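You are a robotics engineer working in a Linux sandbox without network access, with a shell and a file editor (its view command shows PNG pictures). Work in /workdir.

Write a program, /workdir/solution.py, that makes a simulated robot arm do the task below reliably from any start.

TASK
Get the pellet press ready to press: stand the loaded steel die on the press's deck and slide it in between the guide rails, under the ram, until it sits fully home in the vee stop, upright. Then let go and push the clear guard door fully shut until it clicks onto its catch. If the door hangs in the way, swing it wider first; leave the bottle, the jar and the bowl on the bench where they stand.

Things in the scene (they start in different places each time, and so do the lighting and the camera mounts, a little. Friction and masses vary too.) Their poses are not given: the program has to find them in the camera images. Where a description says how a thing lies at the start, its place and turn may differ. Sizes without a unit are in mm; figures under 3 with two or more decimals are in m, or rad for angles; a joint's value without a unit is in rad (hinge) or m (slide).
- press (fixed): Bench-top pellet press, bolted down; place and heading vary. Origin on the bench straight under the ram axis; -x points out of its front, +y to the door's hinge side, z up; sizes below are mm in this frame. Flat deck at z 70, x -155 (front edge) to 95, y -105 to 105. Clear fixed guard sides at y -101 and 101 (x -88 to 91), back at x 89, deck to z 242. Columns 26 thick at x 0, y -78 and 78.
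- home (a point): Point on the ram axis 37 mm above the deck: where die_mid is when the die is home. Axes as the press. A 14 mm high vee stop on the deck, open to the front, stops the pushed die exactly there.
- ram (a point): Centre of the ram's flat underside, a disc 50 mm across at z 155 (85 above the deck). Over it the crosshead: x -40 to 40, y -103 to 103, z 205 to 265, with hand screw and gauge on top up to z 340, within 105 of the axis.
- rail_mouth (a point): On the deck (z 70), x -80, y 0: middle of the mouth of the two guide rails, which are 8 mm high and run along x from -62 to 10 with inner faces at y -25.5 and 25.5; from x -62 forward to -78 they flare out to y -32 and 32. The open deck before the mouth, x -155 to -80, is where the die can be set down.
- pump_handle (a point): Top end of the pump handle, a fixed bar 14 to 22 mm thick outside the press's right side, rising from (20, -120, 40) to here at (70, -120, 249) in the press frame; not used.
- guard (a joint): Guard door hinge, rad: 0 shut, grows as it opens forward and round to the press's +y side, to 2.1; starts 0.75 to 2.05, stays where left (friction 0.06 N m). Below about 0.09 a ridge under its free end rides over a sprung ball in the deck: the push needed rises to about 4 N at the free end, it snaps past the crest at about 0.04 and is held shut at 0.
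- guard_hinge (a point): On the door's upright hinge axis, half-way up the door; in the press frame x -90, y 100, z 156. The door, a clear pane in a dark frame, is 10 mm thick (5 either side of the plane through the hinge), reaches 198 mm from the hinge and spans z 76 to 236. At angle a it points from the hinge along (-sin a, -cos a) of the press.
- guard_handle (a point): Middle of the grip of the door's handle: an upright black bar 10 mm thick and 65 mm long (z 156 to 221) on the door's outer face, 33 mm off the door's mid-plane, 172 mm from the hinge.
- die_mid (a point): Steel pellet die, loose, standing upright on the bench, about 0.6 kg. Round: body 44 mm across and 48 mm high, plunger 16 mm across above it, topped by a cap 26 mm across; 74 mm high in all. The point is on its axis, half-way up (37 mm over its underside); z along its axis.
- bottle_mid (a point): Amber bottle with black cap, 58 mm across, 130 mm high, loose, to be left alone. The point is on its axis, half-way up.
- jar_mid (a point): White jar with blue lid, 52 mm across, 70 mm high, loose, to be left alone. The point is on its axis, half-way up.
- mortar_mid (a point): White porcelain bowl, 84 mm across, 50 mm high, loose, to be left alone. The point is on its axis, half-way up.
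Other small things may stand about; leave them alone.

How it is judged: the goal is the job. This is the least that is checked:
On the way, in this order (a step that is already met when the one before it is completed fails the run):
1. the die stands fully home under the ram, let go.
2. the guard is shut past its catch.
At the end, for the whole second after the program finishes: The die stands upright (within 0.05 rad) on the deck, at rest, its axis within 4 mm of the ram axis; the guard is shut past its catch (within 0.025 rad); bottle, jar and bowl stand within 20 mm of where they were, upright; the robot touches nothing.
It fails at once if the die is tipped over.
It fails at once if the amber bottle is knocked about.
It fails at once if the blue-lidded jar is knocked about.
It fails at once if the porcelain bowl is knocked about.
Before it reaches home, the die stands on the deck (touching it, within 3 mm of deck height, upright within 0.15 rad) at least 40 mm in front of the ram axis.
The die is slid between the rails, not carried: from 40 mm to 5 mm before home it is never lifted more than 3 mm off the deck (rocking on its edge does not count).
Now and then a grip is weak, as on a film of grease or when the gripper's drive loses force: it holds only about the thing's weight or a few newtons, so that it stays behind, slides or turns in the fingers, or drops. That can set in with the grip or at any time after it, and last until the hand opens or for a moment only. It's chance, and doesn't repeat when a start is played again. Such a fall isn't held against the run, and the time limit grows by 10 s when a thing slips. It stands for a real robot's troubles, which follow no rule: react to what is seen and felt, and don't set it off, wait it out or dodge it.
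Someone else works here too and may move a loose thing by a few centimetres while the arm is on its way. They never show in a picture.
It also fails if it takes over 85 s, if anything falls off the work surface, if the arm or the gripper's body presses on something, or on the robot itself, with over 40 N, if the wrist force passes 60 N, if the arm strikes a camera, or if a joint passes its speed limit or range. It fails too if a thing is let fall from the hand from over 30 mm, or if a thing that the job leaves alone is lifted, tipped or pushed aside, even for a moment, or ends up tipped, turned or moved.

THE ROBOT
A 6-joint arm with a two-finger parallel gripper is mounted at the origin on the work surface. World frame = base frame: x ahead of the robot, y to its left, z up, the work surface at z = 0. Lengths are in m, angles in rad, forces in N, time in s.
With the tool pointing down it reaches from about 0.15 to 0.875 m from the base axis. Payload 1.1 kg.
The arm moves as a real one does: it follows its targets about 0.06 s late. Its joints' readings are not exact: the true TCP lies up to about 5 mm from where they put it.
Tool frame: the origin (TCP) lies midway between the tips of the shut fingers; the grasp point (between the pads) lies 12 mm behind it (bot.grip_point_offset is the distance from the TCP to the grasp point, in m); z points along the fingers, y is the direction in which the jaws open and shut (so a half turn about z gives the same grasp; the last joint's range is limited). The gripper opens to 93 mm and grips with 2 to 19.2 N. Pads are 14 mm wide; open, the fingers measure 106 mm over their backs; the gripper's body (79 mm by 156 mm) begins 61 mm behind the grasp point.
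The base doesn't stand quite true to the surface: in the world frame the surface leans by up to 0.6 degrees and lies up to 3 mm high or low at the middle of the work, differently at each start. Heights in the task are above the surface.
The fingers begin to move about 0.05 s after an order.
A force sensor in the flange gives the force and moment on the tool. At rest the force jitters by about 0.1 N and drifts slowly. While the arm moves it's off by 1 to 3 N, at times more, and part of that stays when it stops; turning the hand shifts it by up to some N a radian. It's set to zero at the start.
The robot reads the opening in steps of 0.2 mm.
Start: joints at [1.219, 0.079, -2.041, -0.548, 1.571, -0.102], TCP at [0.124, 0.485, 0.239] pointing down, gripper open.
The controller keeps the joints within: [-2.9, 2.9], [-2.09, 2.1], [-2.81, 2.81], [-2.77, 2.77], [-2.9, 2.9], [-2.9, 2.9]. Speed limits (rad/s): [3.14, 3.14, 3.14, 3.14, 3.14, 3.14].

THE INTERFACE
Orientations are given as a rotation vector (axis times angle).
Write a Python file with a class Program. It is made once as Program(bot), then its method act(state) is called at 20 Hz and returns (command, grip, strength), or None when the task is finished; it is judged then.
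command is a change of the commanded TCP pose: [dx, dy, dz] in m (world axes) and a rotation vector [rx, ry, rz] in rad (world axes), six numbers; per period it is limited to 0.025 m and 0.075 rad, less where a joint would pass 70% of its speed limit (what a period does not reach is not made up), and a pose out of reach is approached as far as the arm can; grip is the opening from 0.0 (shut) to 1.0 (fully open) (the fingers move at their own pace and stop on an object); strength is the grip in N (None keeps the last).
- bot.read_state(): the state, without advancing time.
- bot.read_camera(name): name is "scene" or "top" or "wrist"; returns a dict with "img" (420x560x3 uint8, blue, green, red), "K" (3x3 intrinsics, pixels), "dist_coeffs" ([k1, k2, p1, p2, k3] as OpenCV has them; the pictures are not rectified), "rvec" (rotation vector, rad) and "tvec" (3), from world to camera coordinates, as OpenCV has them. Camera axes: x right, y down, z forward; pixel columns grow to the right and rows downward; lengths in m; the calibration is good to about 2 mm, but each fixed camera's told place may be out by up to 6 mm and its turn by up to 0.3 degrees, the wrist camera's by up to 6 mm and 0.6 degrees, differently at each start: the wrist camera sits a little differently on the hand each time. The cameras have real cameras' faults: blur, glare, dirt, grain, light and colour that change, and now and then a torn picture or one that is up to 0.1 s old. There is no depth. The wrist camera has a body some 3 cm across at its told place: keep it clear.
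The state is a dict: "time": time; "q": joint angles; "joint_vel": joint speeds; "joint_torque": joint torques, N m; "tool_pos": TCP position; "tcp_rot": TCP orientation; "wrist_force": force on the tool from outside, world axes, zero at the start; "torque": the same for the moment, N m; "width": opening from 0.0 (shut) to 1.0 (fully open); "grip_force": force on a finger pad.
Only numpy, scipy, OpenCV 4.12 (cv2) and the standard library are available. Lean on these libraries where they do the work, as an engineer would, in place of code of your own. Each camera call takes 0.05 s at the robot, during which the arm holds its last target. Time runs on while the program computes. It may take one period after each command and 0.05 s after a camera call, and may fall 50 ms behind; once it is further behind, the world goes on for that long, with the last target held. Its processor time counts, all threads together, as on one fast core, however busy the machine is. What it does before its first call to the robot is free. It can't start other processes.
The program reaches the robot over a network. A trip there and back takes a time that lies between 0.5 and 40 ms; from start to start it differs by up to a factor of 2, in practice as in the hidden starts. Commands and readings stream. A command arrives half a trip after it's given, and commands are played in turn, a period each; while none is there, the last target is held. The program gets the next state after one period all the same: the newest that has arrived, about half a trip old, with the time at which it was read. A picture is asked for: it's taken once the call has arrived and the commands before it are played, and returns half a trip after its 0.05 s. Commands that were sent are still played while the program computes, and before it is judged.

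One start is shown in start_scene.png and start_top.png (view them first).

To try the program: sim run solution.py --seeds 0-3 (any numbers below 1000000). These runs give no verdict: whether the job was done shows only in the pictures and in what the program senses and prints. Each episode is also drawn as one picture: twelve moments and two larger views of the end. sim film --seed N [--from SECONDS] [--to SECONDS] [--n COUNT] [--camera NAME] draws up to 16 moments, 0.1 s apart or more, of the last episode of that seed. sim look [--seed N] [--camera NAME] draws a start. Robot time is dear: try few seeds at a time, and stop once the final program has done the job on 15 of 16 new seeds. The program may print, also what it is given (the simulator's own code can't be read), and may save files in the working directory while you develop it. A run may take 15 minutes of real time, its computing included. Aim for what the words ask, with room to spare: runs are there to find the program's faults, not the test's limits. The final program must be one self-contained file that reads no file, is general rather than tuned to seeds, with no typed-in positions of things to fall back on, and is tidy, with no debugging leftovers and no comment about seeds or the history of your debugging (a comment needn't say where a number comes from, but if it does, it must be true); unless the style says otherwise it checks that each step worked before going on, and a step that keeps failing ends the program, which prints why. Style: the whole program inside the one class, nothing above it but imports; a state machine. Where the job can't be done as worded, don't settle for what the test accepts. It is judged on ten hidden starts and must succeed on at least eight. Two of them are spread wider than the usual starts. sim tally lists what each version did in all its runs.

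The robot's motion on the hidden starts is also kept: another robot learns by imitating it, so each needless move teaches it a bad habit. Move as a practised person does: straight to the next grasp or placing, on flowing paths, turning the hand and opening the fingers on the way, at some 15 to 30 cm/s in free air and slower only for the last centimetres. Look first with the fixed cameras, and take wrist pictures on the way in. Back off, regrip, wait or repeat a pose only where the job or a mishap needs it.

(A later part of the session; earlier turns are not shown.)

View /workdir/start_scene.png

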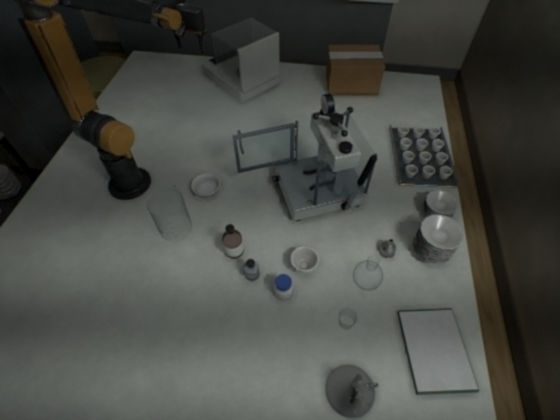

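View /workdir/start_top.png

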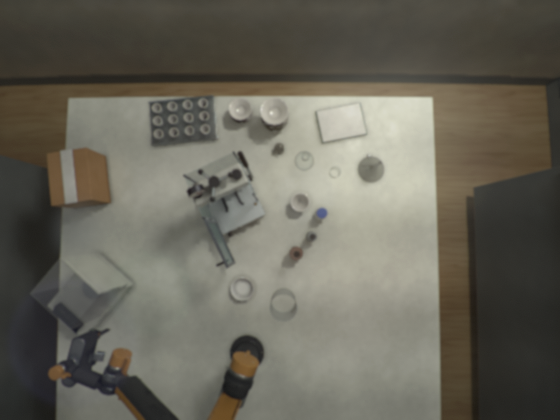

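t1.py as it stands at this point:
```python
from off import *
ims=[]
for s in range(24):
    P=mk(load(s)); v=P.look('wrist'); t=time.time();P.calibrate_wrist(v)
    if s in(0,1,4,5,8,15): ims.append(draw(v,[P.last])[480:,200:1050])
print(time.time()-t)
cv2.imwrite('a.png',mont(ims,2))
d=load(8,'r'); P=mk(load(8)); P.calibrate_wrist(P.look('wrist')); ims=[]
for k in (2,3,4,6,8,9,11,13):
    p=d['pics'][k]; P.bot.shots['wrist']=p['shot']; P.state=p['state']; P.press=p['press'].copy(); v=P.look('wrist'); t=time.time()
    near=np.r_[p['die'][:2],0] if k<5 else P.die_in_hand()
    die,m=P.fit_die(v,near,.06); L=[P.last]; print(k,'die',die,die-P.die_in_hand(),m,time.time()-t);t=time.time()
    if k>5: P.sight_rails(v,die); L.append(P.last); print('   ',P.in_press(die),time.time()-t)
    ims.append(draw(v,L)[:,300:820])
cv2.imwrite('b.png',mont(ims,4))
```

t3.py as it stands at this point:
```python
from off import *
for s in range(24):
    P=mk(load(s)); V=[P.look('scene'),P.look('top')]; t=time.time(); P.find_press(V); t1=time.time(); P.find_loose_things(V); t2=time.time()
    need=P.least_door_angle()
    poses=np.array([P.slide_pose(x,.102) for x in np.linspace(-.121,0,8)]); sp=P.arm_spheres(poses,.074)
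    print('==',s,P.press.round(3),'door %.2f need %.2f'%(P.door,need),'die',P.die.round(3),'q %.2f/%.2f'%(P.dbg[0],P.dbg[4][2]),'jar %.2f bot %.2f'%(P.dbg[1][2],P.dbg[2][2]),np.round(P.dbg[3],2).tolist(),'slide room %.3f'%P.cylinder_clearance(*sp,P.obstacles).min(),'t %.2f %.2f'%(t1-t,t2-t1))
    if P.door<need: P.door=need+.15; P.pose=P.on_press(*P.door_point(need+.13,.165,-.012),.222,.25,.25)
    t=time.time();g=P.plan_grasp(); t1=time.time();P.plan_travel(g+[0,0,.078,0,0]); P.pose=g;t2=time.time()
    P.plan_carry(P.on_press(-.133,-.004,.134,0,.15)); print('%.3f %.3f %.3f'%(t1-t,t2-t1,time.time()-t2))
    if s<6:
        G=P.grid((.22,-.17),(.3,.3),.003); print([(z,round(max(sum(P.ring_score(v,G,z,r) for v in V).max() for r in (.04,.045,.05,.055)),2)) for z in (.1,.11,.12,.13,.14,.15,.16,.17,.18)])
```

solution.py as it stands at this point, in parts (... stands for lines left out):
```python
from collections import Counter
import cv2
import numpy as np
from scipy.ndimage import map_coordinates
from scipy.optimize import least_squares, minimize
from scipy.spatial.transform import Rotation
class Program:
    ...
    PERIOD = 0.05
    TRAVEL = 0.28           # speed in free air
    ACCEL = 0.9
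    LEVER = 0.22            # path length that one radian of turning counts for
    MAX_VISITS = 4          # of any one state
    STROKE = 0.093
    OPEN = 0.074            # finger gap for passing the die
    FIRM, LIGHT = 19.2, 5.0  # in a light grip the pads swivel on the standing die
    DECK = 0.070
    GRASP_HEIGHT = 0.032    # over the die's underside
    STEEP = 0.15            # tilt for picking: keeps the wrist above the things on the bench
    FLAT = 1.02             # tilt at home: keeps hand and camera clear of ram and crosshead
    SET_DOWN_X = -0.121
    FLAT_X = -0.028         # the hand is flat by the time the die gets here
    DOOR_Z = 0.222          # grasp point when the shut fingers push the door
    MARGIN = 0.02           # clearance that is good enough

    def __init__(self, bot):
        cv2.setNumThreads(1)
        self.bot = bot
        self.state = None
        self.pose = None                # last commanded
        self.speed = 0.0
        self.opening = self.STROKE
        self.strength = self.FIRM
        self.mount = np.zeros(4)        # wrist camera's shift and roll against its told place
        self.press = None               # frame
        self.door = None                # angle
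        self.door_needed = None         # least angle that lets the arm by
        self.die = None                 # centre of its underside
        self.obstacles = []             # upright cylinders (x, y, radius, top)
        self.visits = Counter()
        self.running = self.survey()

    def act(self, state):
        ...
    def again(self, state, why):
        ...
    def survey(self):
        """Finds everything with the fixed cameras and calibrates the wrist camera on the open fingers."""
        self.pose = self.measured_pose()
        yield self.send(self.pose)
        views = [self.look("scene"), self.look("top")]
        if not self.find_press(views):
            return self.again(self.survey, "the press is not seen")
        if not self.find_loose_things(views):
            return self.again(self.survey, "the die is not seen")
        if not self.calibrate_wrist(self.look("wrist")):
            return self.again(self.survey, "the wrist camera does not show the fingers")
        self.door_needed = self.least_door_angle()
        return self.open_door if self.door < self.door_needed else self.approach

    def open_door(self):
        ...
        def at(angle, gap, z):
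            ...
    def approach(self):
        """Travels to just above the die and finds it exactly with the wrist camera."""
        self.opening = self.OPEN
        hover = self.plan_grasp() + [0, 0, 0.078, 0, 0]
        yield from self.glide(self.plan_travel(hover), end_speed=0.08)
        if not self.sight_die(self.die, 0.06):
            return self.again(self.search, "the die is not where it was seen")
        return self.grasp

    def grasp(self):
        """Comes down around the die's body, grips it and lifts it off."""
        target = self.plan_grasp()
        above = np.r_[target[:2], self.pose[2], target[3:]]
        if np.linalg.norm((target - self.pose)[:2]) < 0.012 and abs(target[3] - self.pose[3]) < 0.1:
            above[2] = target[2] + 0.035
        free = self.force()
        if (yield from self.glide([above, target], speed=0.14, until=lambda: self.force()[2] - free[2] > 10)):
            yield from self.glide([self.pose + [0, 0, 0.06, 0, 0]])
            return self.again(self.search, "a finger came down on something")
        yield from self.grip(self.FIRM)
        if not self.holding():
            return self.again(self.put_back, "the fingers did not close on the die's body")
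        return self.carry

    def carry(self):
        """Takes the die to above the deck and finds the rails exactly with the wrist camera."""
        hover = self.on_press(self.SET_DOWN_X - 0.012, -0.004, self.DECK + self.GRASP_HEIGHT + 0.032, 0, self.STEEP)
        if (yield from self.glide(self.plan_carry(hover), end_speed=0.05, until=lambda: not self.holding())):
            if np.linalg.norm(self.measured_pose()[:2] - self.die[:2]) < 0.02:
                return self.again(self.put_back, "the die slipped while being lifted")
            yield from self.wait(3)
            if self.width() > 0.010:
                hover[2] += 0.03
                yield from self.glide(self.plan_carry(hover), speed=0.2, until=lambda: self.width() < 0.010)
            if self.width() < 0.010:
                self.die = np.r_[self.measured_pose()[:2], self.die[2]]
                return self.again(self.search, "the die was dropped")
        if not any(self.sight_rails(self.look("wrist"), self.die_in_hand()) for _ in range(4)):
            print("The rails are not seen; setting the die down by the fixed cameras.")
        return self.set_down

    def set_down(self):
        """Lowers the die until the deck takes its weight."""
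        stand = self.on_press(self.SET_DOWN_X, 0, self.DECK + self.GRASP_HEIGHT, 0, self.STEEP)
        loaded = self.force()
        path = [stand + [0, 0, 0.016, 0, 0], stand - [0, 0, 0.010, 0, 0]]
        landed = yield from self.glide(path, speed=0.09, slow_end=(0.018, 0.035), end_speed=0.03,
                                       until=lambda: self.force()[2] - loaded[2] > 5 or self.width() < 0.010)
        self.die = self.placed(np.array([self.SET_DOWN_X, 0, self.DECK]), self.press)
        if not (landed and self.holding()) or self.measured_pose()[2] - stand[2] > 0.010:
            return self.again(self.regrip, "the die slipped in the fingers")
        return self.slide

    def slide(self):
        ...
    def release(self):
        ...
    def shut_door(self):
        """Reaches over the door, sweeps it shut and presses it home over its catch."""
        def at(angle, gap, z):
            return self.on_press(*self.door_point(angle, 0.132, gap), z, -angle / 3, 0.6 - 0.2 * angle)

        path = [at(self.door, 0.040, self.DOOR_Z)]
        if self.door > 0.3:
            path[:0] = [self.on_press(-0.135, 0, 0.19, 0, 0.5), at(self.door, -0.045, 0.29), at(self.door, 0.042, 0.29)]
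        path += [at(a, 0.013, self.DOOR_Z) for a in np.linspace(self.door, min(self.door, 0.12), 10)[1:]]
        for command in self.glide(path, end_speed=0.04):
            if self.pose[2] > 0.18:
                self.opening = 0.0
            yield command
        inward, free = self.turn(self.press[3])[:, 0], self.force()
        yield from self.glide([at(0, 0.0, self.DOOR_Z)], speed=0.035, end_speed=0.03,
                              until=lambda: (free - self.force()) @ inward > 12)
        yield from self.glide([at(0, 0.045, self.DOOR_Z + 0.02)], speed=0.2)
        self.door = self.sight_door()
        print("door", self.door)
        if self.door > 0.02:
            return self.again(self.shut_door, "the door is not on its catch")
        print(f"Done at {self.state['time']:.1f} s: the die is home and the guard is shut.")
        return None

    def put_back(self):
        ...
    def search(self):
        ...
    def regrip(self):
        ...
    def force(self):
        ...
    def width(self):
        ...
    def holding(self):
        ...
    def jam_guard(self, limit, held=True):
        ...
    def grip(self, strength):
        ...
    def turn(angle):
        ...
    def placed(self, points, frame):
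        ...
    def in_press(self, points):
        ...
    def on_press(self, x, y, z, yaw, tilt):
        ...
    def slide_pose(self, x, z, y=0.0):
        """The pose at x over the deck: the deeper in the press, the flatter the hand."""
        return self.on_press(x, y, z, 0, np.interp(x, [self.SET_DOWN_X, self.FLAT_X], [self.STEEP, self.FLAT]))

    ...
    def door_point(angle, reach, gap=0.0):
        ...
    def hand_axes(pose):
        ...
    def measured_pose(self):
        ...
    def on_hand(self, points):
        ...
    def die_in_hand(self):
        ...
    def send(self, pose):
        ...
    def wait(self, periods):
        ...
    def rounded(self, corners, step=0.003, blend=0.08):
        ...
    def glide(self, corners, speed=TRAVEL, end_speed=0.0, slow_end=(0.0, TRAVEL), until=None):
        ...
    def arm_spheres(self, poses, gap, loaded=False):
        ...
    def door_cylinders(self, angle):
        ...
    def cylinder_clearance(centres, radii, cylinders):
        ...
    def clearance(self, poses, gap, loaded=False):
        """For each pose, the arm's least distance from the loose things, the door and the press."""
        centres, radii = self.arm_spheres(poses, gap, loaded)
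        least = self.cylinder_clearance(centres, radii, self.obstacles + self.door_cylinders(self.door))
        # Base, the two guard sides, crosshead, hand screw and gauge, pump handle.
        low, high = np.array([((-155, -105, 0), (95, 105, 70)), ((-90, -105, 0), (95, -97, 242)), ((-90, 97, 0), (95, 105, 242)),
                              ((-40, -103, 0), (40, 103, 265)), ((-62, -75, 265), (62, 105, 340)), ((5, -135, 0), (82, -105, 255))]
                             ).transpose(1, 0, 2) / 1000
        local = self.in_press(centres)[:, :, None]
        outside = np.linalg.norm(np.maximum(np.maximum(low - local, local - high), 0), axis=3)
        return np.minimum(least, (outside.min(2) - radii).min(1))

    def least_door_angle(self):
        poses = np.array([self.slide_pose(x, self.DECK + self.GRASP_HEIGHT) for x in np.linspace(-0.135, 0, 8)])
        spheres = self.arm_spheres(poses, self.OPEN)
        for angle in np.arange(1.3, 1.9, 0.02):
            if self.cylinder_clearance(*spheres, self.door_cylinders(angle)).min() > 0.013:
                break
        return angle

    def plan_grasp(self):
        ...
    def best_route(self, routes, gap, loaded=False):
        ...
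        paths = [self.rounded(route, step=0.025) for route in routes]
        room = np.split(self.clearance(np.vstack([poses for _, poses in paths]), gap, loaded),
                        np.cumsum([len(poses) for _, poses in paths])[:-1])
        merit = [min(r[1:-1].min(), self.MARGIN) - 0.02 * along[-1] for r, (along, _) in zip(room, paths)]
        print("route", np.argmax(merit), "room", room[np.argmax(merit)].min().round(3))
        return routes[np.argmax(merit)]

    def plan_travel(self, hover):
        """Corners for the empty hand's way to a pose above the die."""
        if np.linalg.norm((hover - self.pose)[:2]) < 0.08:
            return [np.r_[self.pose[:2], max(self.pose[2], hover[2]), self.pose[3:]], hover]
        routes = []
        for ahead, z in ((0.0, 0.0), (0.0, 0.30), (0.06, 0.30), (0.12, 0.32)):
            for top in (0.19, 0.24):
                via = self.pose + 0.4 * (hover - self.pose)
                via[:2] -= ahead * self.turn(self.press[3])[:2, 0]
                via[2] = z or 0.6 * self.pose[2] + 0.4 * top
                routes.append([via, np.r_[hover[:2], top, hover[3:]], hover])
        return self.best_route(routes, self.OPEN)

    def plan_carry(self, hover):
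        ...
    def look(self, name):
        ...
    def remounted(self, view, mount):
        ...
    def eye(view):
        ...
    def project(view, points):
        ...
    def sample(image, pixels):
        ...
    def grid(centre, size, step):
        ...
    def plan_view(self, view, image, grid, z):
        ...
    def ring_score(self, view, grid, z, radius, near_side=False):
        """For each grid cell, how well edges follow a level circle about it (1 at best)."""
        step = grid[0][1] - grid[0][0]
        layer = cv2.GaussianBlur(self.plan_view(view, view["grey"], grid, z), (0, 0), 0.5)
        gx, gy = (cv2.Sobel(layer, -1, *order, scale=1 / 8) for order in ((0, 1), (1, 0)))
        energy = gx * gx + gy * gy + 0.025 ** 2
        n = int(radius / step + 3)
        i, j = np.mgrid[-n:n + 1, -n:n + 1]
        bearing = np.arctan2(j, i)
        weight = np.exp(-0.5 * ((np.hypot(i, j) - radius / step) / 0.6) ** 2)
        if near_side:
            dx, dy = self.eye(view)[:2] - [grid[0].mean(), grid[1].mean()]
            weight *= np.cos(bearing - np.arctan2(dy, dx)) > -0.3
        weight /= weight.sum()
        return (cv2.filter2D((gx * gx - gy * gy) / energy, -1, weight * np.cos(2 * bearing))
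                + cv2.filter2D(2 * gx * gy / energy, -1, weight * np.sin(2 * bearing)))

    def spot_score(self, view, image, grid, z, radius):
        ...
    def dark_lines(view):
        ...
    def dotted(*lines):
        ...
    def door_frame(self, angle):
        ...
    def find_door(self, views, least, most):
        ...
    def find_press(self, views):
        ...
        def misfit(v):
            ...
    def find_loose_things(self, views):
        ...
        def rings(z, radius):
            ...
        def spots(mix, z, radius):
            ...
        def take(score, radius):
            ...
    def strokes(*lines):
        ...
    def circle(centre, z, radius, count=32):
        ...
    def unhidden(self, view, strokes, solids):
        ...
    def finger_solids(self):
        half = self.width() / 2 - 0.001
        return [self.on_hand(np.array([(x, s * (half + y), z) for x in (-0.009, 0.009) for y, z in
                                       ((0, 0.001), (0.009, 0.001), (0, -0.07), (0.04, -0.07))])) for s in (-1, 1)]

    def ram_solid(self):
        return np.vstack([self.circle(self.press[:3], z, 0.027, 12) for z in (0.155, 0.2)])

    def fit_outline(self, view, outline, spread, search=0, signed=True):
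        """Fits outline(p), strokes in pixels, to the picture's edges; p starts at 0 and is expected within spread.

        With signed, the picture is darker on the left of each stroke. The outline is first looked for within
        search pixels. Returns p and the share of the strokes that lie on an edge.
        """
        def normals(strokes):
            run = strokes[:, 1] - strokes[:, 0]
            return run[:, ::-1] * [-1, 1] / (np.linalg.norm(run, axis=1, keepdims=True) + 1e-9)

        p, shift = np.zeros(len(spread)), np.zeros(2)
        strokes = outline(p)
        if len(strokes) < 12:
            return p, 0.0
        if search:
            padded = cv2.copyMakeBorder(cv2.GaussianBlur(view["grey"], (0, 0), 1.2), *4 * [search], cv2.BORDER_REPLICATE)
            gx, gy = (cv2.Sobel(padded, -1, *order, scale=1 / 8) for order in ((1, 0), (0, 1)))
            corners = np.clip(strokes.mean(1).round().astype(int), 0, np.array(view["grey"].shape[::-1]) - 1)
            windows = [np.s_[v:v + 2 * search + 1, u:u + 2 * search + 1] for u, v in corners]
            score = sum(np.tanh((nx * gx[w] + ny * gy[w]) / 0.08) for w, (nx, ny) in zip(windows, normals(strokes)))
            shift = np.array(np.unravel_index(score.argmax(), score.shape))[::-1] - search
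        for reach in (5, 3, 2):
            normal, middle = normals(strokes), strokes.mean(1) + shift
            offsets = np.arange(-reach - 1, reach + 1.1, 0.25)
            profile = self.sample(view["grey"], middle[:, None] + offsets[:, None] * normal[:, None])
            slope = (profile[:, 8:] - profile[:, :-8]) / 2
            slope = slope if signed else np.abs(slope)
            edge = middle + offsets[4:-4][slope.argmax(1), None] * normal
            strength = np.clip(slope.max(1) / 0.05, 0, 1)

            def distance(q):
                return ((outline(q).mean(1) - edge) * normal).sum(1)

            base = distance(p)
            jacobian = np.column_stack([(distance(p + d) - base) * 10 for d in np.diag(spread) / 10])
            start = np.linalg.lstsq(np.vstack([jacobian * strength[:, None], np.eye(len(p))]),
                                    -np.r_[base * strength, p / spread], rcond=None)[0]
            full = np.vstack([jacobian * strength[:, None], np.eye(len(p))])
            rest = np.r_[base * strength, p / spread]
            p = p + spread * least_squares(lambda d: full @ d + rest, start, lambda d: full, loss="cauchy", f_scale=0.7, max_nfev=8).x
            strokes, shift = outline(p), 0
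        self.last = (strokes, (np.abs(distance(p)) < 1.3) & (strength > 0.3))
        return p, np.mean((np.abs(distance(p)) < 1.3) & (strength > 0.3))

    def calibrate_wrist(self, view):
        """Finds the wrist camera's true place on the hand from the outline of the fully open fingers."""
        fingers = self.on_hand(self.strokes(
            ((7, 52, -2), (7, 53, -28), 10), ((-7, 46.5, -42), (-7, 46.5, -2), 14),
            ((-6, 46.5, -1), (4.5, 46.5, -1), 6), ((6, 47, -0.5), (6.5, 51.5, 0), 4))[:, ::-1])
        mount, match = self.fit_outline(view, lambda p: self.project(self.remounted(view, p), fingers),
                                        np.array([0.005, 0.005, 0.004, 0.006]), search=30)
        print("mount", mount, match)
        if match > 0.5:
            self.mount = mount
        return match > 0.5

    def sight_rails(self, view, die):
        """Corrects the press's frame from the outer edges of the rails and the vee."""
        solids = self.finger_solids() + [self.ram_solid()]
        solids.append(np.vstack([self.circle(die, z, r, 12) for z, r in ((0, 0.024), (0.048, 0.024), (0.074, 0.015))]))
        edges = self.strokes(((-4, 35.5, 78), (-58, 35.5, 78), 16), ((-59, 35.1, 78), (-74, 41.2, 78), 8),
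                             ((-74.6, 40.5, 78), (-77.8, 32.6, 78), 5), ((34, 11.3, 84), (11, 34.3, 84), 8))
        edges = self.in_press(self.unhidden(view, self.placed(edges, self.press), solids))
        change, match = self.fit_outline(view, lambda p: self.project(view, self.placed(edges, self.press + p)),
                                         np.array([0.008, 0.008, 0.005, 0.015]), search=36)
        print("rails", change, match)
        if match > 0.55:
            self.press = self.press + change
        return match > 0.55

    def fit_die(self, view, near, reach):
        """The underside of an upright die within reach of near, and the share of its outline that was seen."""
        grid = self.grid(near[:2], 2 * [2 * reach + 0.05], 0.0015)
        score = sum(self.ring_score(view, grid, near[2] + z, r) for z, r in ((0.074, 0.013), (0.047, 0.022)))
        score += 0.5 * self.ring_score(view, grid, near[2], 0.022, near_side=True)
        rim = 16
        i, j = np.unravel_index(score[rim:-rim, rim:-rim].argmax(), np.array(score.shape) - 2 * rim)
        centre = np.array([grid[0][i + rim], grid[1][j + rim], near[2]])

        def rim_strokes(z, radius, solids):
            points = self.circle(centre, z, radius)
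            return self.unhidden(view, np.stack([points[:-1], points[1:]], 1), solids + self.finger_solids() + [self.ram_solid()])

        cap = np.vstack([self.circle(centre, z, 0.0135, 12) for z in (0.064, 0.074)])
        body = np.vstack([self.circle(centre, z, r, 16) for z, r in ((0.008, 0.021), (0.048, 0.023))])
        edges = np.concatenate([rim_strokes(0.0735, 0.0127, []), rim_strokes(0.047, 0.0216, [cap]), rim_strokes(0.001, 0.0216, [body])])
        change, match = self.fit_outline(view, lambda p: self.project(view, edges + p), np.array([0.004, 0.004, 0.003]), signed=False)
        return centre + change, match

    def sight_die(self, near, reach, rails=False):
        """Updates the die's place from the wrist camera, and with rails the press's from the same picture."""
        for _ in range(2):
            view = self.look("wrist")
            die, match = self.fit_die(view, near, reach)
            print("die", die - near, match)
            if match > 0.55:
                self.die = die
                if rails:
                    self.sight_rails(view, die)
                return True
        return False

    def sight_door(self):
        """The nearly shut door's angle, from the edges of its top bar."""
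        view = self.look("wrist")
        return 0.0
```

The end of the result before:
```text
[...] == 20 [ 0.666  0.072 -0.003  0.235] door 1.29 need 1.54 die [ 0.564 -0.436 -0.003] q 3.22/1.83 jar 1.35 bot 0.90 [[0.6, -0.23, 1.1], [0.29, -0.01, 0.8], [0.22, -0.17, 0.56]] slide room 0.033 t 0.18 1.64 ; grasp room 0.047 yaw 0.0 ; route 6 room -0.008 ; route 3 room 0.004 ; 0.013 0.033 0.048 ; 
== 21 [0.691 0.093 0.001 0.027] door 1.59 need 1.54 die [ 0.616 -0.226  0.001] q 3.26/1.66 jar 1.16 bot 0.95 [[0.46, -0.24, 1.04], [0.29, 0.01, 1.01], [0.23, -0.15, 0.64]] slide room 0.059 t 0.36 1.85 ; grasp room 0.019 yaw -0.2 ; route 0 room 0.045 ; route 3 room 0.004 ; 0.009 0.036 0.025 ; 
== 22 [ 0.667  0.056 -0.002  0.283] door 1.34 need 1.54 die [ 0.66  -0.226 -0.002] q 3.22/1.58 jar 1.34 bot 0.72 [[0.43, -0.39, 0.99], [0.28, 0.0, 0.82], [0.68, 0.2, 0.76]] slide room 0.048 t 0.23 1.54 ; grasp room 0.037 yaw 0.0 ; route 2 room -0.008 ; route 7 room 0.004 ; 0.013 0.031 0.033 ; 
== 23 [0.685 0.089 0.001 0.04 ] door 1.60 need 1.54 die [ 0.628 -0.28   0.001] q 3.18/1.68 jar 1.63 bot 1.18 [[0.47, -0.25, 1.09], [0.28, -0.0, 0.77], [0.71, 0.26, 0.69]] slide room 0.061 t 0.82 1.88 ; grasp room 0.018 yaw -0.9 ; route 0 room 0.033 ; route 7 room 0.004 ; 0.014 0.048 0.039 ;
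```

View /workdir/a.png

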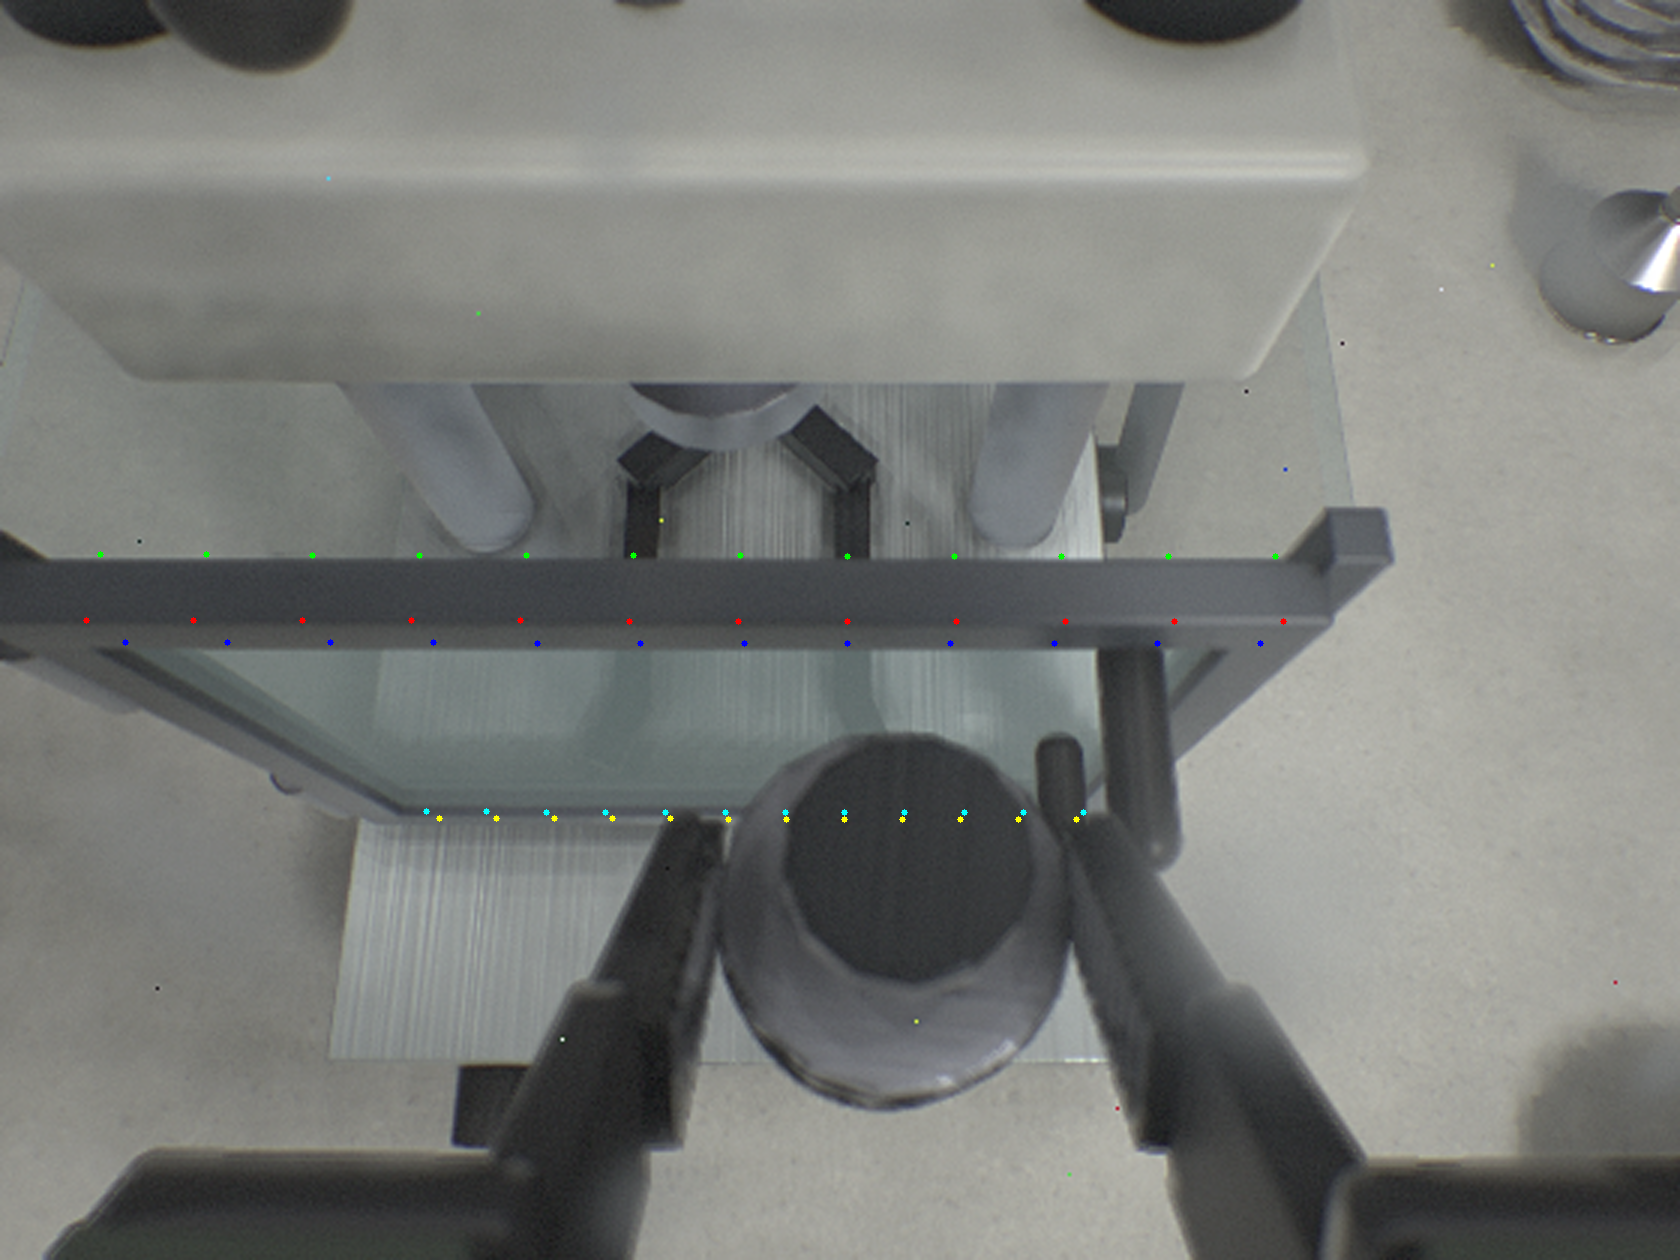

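```bash
cd /workdir; cat > ed.py <<'E'
def edit(pairs,f='/workdir/solution.py'):
    s=open(f).read()
    for a,b in pairs:
        if isinstance(a,tuple):
            i=s.index(a[0]); j=s.index(a[1],i) if a[1] else len(s); s=s[:i]+b+s[j:]
        else:
            assert s.count(a)==1,(s.count(a),a); s=s.replace(a,b)
    open(f,'w').write(s)
E
cat > e1.py <<'E'
from ed import edit
edit([
("""        weight = np.exp(-0.5 * ((np.hypot(i, j) - radius / step) / 0.6) ** 2)
""","""        weight = np.maximum(1 - np.abs(np.hypot(i, j) - radius / step) / 1.2, 0)
"""),
("""((-40, -103, 0), (40, 103, 265)), ((-62, -75, 265), (62, 105, 340))""","""((-40, -103, 0), (40, 103, 300)), ((-64, -75, 300), (64, 105, 340))"""),
("MARGIN = 0.02  ","MARGIN = 0.025 "),
("        self.die = None  ","        self.slide_yaw = 0.0            # the hand's heading in the press's frame\n        self.die = None  "),
("        self.door_needed = self.least_door_angle()\n","        self.plan_slide()\n"),
("self.on_press(x, y, z, 0, np.interp(","self.on_press(x, y, z, self.slide_yaw, np.interp("),
("self.on_press(self.SET_DOWN_X - 0.012, -0.004, self.DECK + self.GRASP_HEIGHT + 0.032, 0, self.STEEP)","self.slide_pose(self.SET_DOWN_X - 0.012, self.DECK + self.GRASP_HEIGHT + 0.032, -0.004)"),
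("self.on_press(self.SET_DOWN_X, 0, self.DECK + self.GRASP_HEIGHT, 0, self.STEEP)","self.slide_pose(self.SET_DOWN_X, self.DECK + self.GRASP_HEIGHT)"),
(("    def least_door_angle","    def plan_travel"),'''    def plan_slide(self):
        """Slews the hand if the low wrist would come near something, and finds how wide the door must be."""
        for self.slide_yaw in (0.0, -0.05, -0.1):
            poses = [self.slide_pose(x, self.DECK + self.GRASP_HEIGHT) for x in np.linspace(-0.135, 0, 8)]
            spheres = self.arm_spheres(np.array(poses), self.OPEN)
            if self.cylinder_clearance(*spheres, self.obstacles).min() > 0.02:
                break
        for self.door_needed in np.arange(1.3, 1.9, 0.02):
            if self.cylinder_clearance(*spheres, self.door_cylinders(self.door_needed)).min() > 0.013:
                break

    def plan_grasp(self, natural, enough):
        """The grasp pose nearest to the natural yaw that has enough room, or else the one with most."""
        yaws = natural + np.linspace(-1.8, 1.8, 37)
        poses = np.array([np.r_[self.die + [0, 0, self.GRASP_HEIGHT], yaw, self.STEEP] for yaw in yaws])
        room = np.minimum(self.clearance(poses, self.OPEN), self.clearance(poses + [0, 0, 0.035, 0, 0], self.OPEN))
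        overwound = np.abs(yaws - np.arctan2(self.die[1], self.die[0])) > 2.3
        merit = np.minimum(room, enough) - 0.005 * np.abs(yaws - natural) - overwound
        print("grasp room", room[merit.argmax()].round(3), "yaw", (yaws[merit.argmax()] - self.press[3]).round(2))
        return poses[merit.argmax()]

    def best_route(self, routes, gap, loaded=False):
        """Of several lists of corners, the one that is short and cuts least into the margin."""
        paths = [self.rounded(route, step=0.025) for route in routes]
        room = np.split(self.clearance(np.vstack([poses for _, poses in paths]), gap, loaded),
                        np.cumsum([len(poses) for _, poses in paths])[:-1])
        cost = [along[-1] + 0.5 * np.sum(np.maximum(1 - r / self.MARGIN, 0) ** 2) for r, (along, _) in zip(room, paths)]
        print("route", np.argmin(cost), "room", room[np.argmin(cost)][2:-1].min().round(3))
        return routes[np.argmin(cost)]

'''),
("hover = self.plan_grasp() +","hover = self.plan_grasp(self.press[3], self.MARGIN) +"),
("target = self.plan_grasp()","target = self.plan_grasp(self.pose[3], self.MARGIN / 2)"),
("((7, 52, -2), (7, 53, -28), 10)","((7, 52.3, -2), (7, 53.8, -28), 10)"),
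("((6, 47, -0.5), (6.5, 51.5, 0), 4)","((6.3, 49.5, 0), (6.3, 51.5, 0), 3)"),
("((-59, 35.1, 78), (-74, 41.2, 78), 8)","((-59, 35.1, 78), (-77, 42.4, 78), 8)"),
("((-74.6, 40.5, 78), (-77.8, 32.6, 78), 5)","((-78.3, 42, 77), (-81.4, 34.3, 77), 5)"),
("search=0, signed=True):","search=0, either_way=False):"),
("""        With signed, the picture is darker on the left of each stroke. The outline is first looked for within
        search pixels. Returns p and the share of the strokes that lie on an edge.""","""        The picture is darker on the left of each stroke, save those marked in either_way. The outline is first
        looked for within search pixels. Returns p and the share of the strokes that lie on an edge."""),
("slope = slope if signed else np.abs(slope)","slope = np.where(np.reshape(either_way, (-1, 1)), np.abs(slope), slope)"),
(("            start = np.linalg.lstsq","            strokes, shift = outline(p), 0"),'''            rows, rest = np.vstack([jacobian * strength[:, None], np.eye(len(p))]), np.r_[base * strength, p / spread]
            start = np.linalg.lstsq(rows, -rest, rcond=None)[0]
            step = least_squares(lambda d: rows @ d + rest, start, lambda d: rows, loss="cauchy", f_scale=0.7, max_nfev=6).x
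            p = p + spread * step
'''),
(("    def fit_die",None),'''    def fit_die(self, view, near, reach):
        """The underside of an upright die within reach of near, and the share of its outline that was seen."""
        eye = self.eye(view) - near
        oblique = np.hypot(*eye[:2]) > 0.4 * eye[2]
        grooves = (0.0116, 0.0401) if oblique else ()   # lower edges of the two dark rings on its body
        step, border = 0.0015, 16
        grid = self.grid(near[:2], 2 * [2 * (reach + border * step)], step)
        score = sum(self.ring_score(view, grid, near[2] + z, r) for z, r in ((0.074, 0.013), (0.047, 0.022)))
        score += 0.5 * sum(self.ring_score(view, grid, near[2] + z, 0.022, near_side=True) for z in (0.0, *grooves))
        score = score[border:-border, border:-border]
        i, j = np.unravel_index(score.argmax(), score.shape)
        centre = np.array([grid[0][i + border], grid[1][j + border], near[2]])
        in_front = self.finger_solids() + [self.ram_solid()]

        def rim(z, radius, *solids):
            points = self.circle(centre, z, radius)
            return self.unhidden(view, np.stack([points[:-1], points[1:]], 1), in_front + list(solids))

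        def body_above(z):
            return np.vstack([self.circle(centre, z + 0.006, 0.021, 16), self.circle(centre, 0.048, 0.0225, 16)])

        cap = np.vstack([self.circle(centre, z, 0.0135, 12) for z in (0.064, 0.074)])
        rims = np.concatenate([rim(0.0735, 0.0127), rim(0.047, 0.0216, cap), rim(0.001, 0.0216, body_above(0.0))])
        edges = np.concatenate([rims] + [rim(z, 0.0217, body_above(z)) for z in grooves])
        on_deck = self.in_press(near)[2] > self.DECK / 2
        change, match = self.fit_outline(view, lambda p: self.project(view, edges + p),
                                         np.array([0.004, 0.004, 0.0003 if on_deck else 0.003]),
                                         either_way=np.arange(len(edges)) < len(rims))
        return centre + change, match

    def sight_die(self, near, reach, rails=False):
        """Updates the die's place from the wrist camera, and with rails the press's from the same picture."""
        for _ in range(2):
            view = self.look("wrist")
            if rails:
                self.sight_rails(view, near)
                near = np.r_[near[:2], self.press[2] + self.DECK]
            die, match = self.fit_die(view, near, reach)
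            print("die", die - near, match)
            if match > 0.5:
                self.die = die
                return True
        return False

    def sight_door(self):
        """The nearly shut door's angle from the edges of its top bar, or None if the bar is not seen."""
        reach = np.linspace(0.04, 0.18, 21)

        def bar(p):
            edges = []
            for gap, z, run in ((-0.005, 0.236, reach[::-1]), (0.005, 0.224, reach)):
                x, y = self.door_point(p[0], run, gap)
                points = np.column_stack([x + p[1], y, np.full_like(x, z)])
                edges.append(np.stack([points[:-1], points[1:]], 1))
            return self.project(view, self.placed(np.concatenate(edges), self.press))

        for _ in range(2):
            view = self.look("wrist")
            fit, match = self.fit_outline(view, bar, np.array([0.05, 0.002]), search=40)
            print("door", fit, match)
            if match > 0.5:
                return fit[0]
        return None
'''),
("""        self.door = self.sight_door()
        print("door", self.door)
        if self.door > 0.02:
""","""        self.door = self.sight_door()
        if self.door is None:
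            self.door, _ = self.find_door([self.look("scene"), self.look("top")], 0.0, 2.15)
        if self.door > 0.03:
"""),
])
E
python3 e1.py; sed -i 's/need=P.least_door_angle()/P.plan_slide();need=P.door_needed/; s/P.plan_grasp()/P.plan_grasp(P.press[3],.025)/; /if s<6/,$d' t3.py
python3 t3.py | awk '/^==/{printf "\n"} {printf "%s ; ",$0}' | sed 's/\[\[.*\]\]//'
sed -i 's/near=np.r_\[p\[.die.\]\[:2\],0\] if k<5 else P.die_in_hand()/&\n    if k>6: P.sight_rails(v,near); near[2]=P.press[2]+.07; t=time.time()/' t1.py
cat >> t1.py <<'E'
p=d['pics'][14]; P.bot.shots['wrist']=p['shot']; P.state=p['state'];print(P.sight_door())
ims=[]
for s in (4,7):
  for n,(x,y,w) in dict(scene=(115,175,90),top=(260,280,50)).items():
    im=np.mean([c['img'] for c in load(s)[n]],0).mean(2)[y:y+w,x:x+w]; im=cv2.cvtColor(cv2.resize(np.clip((im-np.median(im))*5+140,0,255).astype('u1'),(450,450),interpolation=2),8)
    for z,c in((0,(0,0,255)),(.15,(0,255,0))):
        for q in (proj(load(s)[n][0],P.circle(np.array([.228,-.16,0]),z,.045))-[x,y]+.5)*450/w: cv2.circle(im,tuple(q.astype(int)),1,c,-1)
    ims.append(im)
cv2.imwrite('a.png',mont(ims,4))
E
python3 t1.py | awk 'NR<25{printf "%.2f ",$NF;next}1'
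```

View /workdir/a.png

```text

== 0 [ 0.685  0.066  0.003 -0.003] door 1.81 need 1.54 die [ 0.598 -0.239  0.003] q 2.79/1.80 jar 1.13 bot 0.70  slide room 0.055 t 0.84 1.89 ; grasp room 0.024 yaw 0.9 ; route 0 room 0.049 ; route 6 room 0.018 ; 0.010 0.044 0.043 ; 
== 1 [ 0.676  0.12  -0.004  0.432] door 1.17 need 1.60 die [ 0.621 -0.292 -0.004] q 2.99/1.63 jar 1.18 bot 1.02  slide room 0.061 t 0.29 1.82 ; grasp room 0.021 yaw 0.8 ; route 4 room 0.01 ; route 2 room 0.024 ; 0.012 0.031 0.040 ; 
== 2 [0.665 0.065 0.002 0.033] door 1.55 need 1.54 die [ 0.466 -0.173  0.002] q 3.25/1.47 jar 1.35 bot 1.12  slide room 0.035 t 0.32 1.48 ; grasp room 0.074 yaw 0.0 ; route 0 room 0.049 ; route 2 room 0.023 ; 0.013 0.040 0.038 ; 
== 3 [ 0.651  0.052 -0.002  0.257] door 0.85 need 1.54 die [ 0.594 -0.158 -0.002] q 3.57/1.73 jar 1.39 bot 1.00  slide room 0.029 t 0.30 1.86 ; grasp room 0.029 yaw 0.5 ; route 6 room 0.001 ; route 2 room 0.024 ; 0.011 0.025 0.033 ; 
== 4 [0.696 0.081 0.003 0.035] door 1.57 need 1.54 die [ 0.46  -0.239  0.003] q 3.33/1.73 jar 1.12 bot 0.98  slide room 0.063 t 0.30 1.80 ; grasp room 0.025 yaw 0.2 ; route 0 room 0.079 ; route 2 room 0.024 ; 0.012 0.045 0.035 ; 
== 5 [ 0.69   0.103 -0.001  0.132] door 0.82 need 1.54 die [ 0.528 -0.416 -0.001] q 2.73/1.99 jar 1.03 bot 0.78  slide room 0.059 t 0.30 1.32 ; grasp room 0.025 yaw -0.5 ; route 6 room 0.006 ; route 3 room 0.024 ; 0.007 0.020 0.028 ; 
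== 6 [0.679 0.065 0.001 0.17 ] door 2.05 need 1.54 die [ 0.558 -0.29   0.001] q 3.28/2.05 jar 1.28 bot 1.25  slide room 0.045 t 0.17 1.18 ; grasp room 0.033 yaw 0.0 ; route 0 room 0.064 ; route 2 room 0.023 ; 0.007 0.031 0.027 ; 
== 7 [0.681 0.11  0.    0.094] door 1.13 need 1.54 die [ 0.466 -0.13   0.   ] q 3.24/1.69 jar 1.43 bot 0.88  slide room 0.062 t 0.22 1.34 ; grasp room 0.058 yaw 0.0 ; route 4 room 0.005 ; route 2 room 0.023 ; 0.011 0.025 0.030 ; 
== 8 [ 0.671  0.111 -0.004  0.355] door 1.89 need 1.54 die [ 0.438 -0.413 -0.004] q 3.15/1.41 jar 1.26 bot 1.12  slide room 0.039 t 0.34 1.20 ; grasp room 0.099 yaw 0.0 ; route 0 room 0.075 ; route 7 room 0.024 ; 0.007 0.030 0.028 ; 
== 9 [0.698 0.069 0.001 0.339] door 1.68 need 1.58 die [ 0.472 -0.262  0.001] q 2.56/1.99 jar 1.07 bot 0.95  slide room 0.031 t 0.16 1.19 ; grasp room 0.03 yaw 0.8 ; route 0 room 0.028 ; route 1 room 0.018 ; 0.007 0.023 0.021 ; 
== 10 [0.705 0.055 0.    0.065] door 1.44 need 1.54 die [ 0.564 -0.19   0.   ] q 3.10/1.93 jar 1.14 bot 1.09  slide room 0.068 t 0.16 1.24 ; grasp room 0.025 yaw 0.0 ; route 1 room 0.005 ; route 2 room 0.024 ; 0.007 0.017 0.024 ; 
== 11 [ 0.649  0.077 -0.004  0.017] door 0.95 need 1.54 die [ 0.396 -0.304 -0.004] q 2.89/1.92 jar 1.11 bot 0.73  slide room 0.026 t 0.19 1.15 ; grasp room 0.03 yaw 0.0 ; route 4 room 0.01 ; route 2 room 0.024 ; 0.006 0.015 0.021 ; 
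== 12 [ 0.662  0.115 -0.004  0.076] door 1.21 need 1.54 die [ 0.534 -0.473 -0.004] q 3.04/1.54 jar 1.38 bot 1.12  slide room 0.044 t 0.14 1.14 ; grasp room 0.04 yaw 0.0 ; route 6 room 0.01 ; route 2 room 0.024 ; 0.007 0.018 0.029 ; 
== 13 [ 0.694  0.111 -0.     0.117] door 0.85 need 1.54 die [ 0.501 -0.092 -0.   ] q 2.46/1.78 jar 1.04 bot 0.97  slide room 0.063 t 0.16 1.18 ; grasp room 0.051 yaw 0.0 ; route 2 room 0.001 ; route 2 room 0.023 ; 0.009 0.013 0.018 ; 
== 14 [ 0.687  0.074 -0.002  0.378] door 1.59 need 1.60 die [ 0.654 -0.248 -0.002] q 3.23/1.39 jar 1.48 bot 0.77  slide room 0.070 t 0.51 1.33 ; grasp room 0.007 yaw -0.9 ; route 6 room 0.002 ; route 6 room 0.017 ; 0.007 0.017 0.024 ; 
== 15 [ 0.684  0.103 -0.002  0.008] door 1.49 need 1.54 die [ 0.52  -0.334 -0.002] q 3.34/1.81 jar 1.35 bot 0.71  slide room 0.065 t 0.73 1.25 ; grasp room 0.024 yaw 0.7 ; route 6 room 0.007 ; route 2 room 0.024 ; 0.006 0.016 0.024 ; 
== 16 [ 0.681  0.069 -0.001  0.137] door 1.54 need 1.54 die [ 0.676 -0.236 -0.001] q 3.57/1.63 jar 1.01 bot 1.01  slide room 0.038 t 0.39 1.24 ; grasp room 0.03 yaw 0.0 ; route 4 room 0.027 ; route 2 room 0.024 ; 0.012 0.051 0.037 ; 
== 17 [ 0.691  0.054 -0.003  0.169] door 1.03 need 1.54 die [ 0.43  -0.284 -0.003] q 3.35/1.71 jar 0.98 bot 0.86  slide room 0.056 t 0.27 1.87 ; grasp room 0.026 yaw -0.4 ; route 4 room 0.003 ; route 2 room 0.024 ; 0.013 0.029 0.049 ; 
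== 18 [ 0.674  0.096 -0.003  0.037] door 2.02 need 1.54 die [ 0.57  -0.358 -0.003] q 3.11/1.80 jar 1.49 bot 0.82  slide room 0.031 t 0.64 1.77 ; grasp room 0.028 yaw 0.0 ; route 0 room 0.077 ; route 2 room 0.024 ; 0.012 0.054 0.049 ; 
== 19 [0.667 0.121 0.001 0.018] door 1.14 need 1.54 die [ 0.586 -0.38   0.001] q 3.02/1.73 jar 1.23 bot 0.73  slide room 0.053 t 0.29 1.50 ; grasp room 0.046 yaw 0.0 ; route 4 room 0.012 ; route 1 room 0.018 ; 0.014 0.037 0.071 ; 
== 20 [ 0.666  0.072 -0.003  0.235] door 1.29 need 1.54 die [ 0.564 -0.436 -0.003] q 3.23/1.84 jar 1.35 bot 0.90  slide room 0.033 t 0.31 1.91 ; grasp room 0.047 yaw 0.0 ; route 6 room 0.007 ; route 2 room 0.024 ; 0.013 0.036 0.045 ; 
== 21 [0.691 0.093 0.001 0.027] door 1.59 need 1.54 die [ 0.616 -0.226  0.001] q 3.29/1.67 jar 1.16 bot 0.95  slide room 0.059 t 0.38 1.82 ; grasp room 0.027 yaw 0.7 ; route 0 room 0.029 ; route 2 room 0.024 ; 0.009 0.042 0.039 ; 
== 22 [ 0.667  0.056 -0.002  0.283] door 1.34 need 1.54 die [ 0.66  -0.226 -0.002] q 3.26/1.60 jar 1.34 bot 0.72  slide room 0.048 t 0.34 1.85 ; grasp room 0.037 yaw 0.0 ; route 4 room 0.006 ; route 1 room 0.018 ; 0.013 0.028 0.036 ; 
== 23 [0.685 0.089 0.001 0.04 ] door 1.60 need 1.54 die [ 0.628 -0.28   0.001] q 3.21/1.70 jar 1.63 bot 1.19  slide room 0.061 t 0.55 1.16 ; grasp room 0.027 yaw 1.6 ; route 2 room 0.049 ; route 6 room 0.018 ; 0.007 0.026 0.030 ; 0.80 0.95 0.98 0.82 1.00 1.00 0.95 1.00 0.94 0.98 0.98 0.98 0.89 0.95 1.00 0.94 0.98 0.94 0.86 0.98 0.94 0.92 0.91 0.91 0.03297138214111328
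mount [-0.0016  0.0011 -0.0005  0.0037] 0.9393939393939394
2 die [ 0.4405 -0.3911 -0.0002] [ 0.0532  0.022  -0.1056] 0.7534246575342466 0.09255456924438477
3 die [ 0.4406 -0.3913  0.0003] [ 0.0294  0.0202 -0.0553] 0.7230769230769231 0.09101247787475586
4 die [ 0.4467 -0.3965 -0.0022] [ 0.0088  0.0133 -0.0019] 0.7 0.09460973739624023
6 die [0.5715 0.0754 0.0944] [ 0.0099  0.0037 -0.0026] 0.7592592592592593 0.08429813385009766
rails [-0.0058  0.0086 -0.0012  0.0047] 0.9130434782608695
    [-0.1035 -0.0084  0.0993] 0.023970842361450195
rails [-0.0057  0.0084 -0.0009  0.0022] 0.953125
8 die [0.574  0.0755 0.0671] [ 0.009   0.0034 -0.0019] 0.8035714285714286 0.06849074363708496
rails [ 0.      0.      0.0003 -0.0002] 0.9846153846153847
    [-0.1012 -0.0094  0.0715] 0.023540735244750977
rails [-0.0059  0.0081 -0.0001  0.0015] 0.7727272727272727
9 die [0.5729 0.0749 0.0684] [ 0.0092  0.0033 -0.0003] 0.8279569892473119 0.1066429615020752
rails [-0.0016 -0.0008  0.0009 -0.0036] 0.9130434782608695
    [-0.1004 -0.0095  0.0713] 0.02139878273010254
rails [-0.0054  0.0081  0.0001  0.0016] 0.7631578947368421
11 die [0.6074 0.0912 0.0695] [ 0.0127  0.0045 -0.0018] 0.37894736842105264 0.15775060653686523
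rails [-0.     -0.0001 -0.     -0.004 ] 1.0
    [-0.0644 -0.0061  0.0731] 0.02617049217224121
rails [-0.0055  0.008  -0.0004 -0.0091] 0.9210526315789473
13 die [0.6023 0.0945 0.0697] [-0.0075  0.0067 -0.0047] 0.6847826086956522 0.15604162216186523
rails [-0.  0. -0. -0.] 1.0
    [-0.068  -0.0017  0.0738] 0.03518080711364746
door [-0.0107 -0.0019] 0.9
-0.010749130018485233
```

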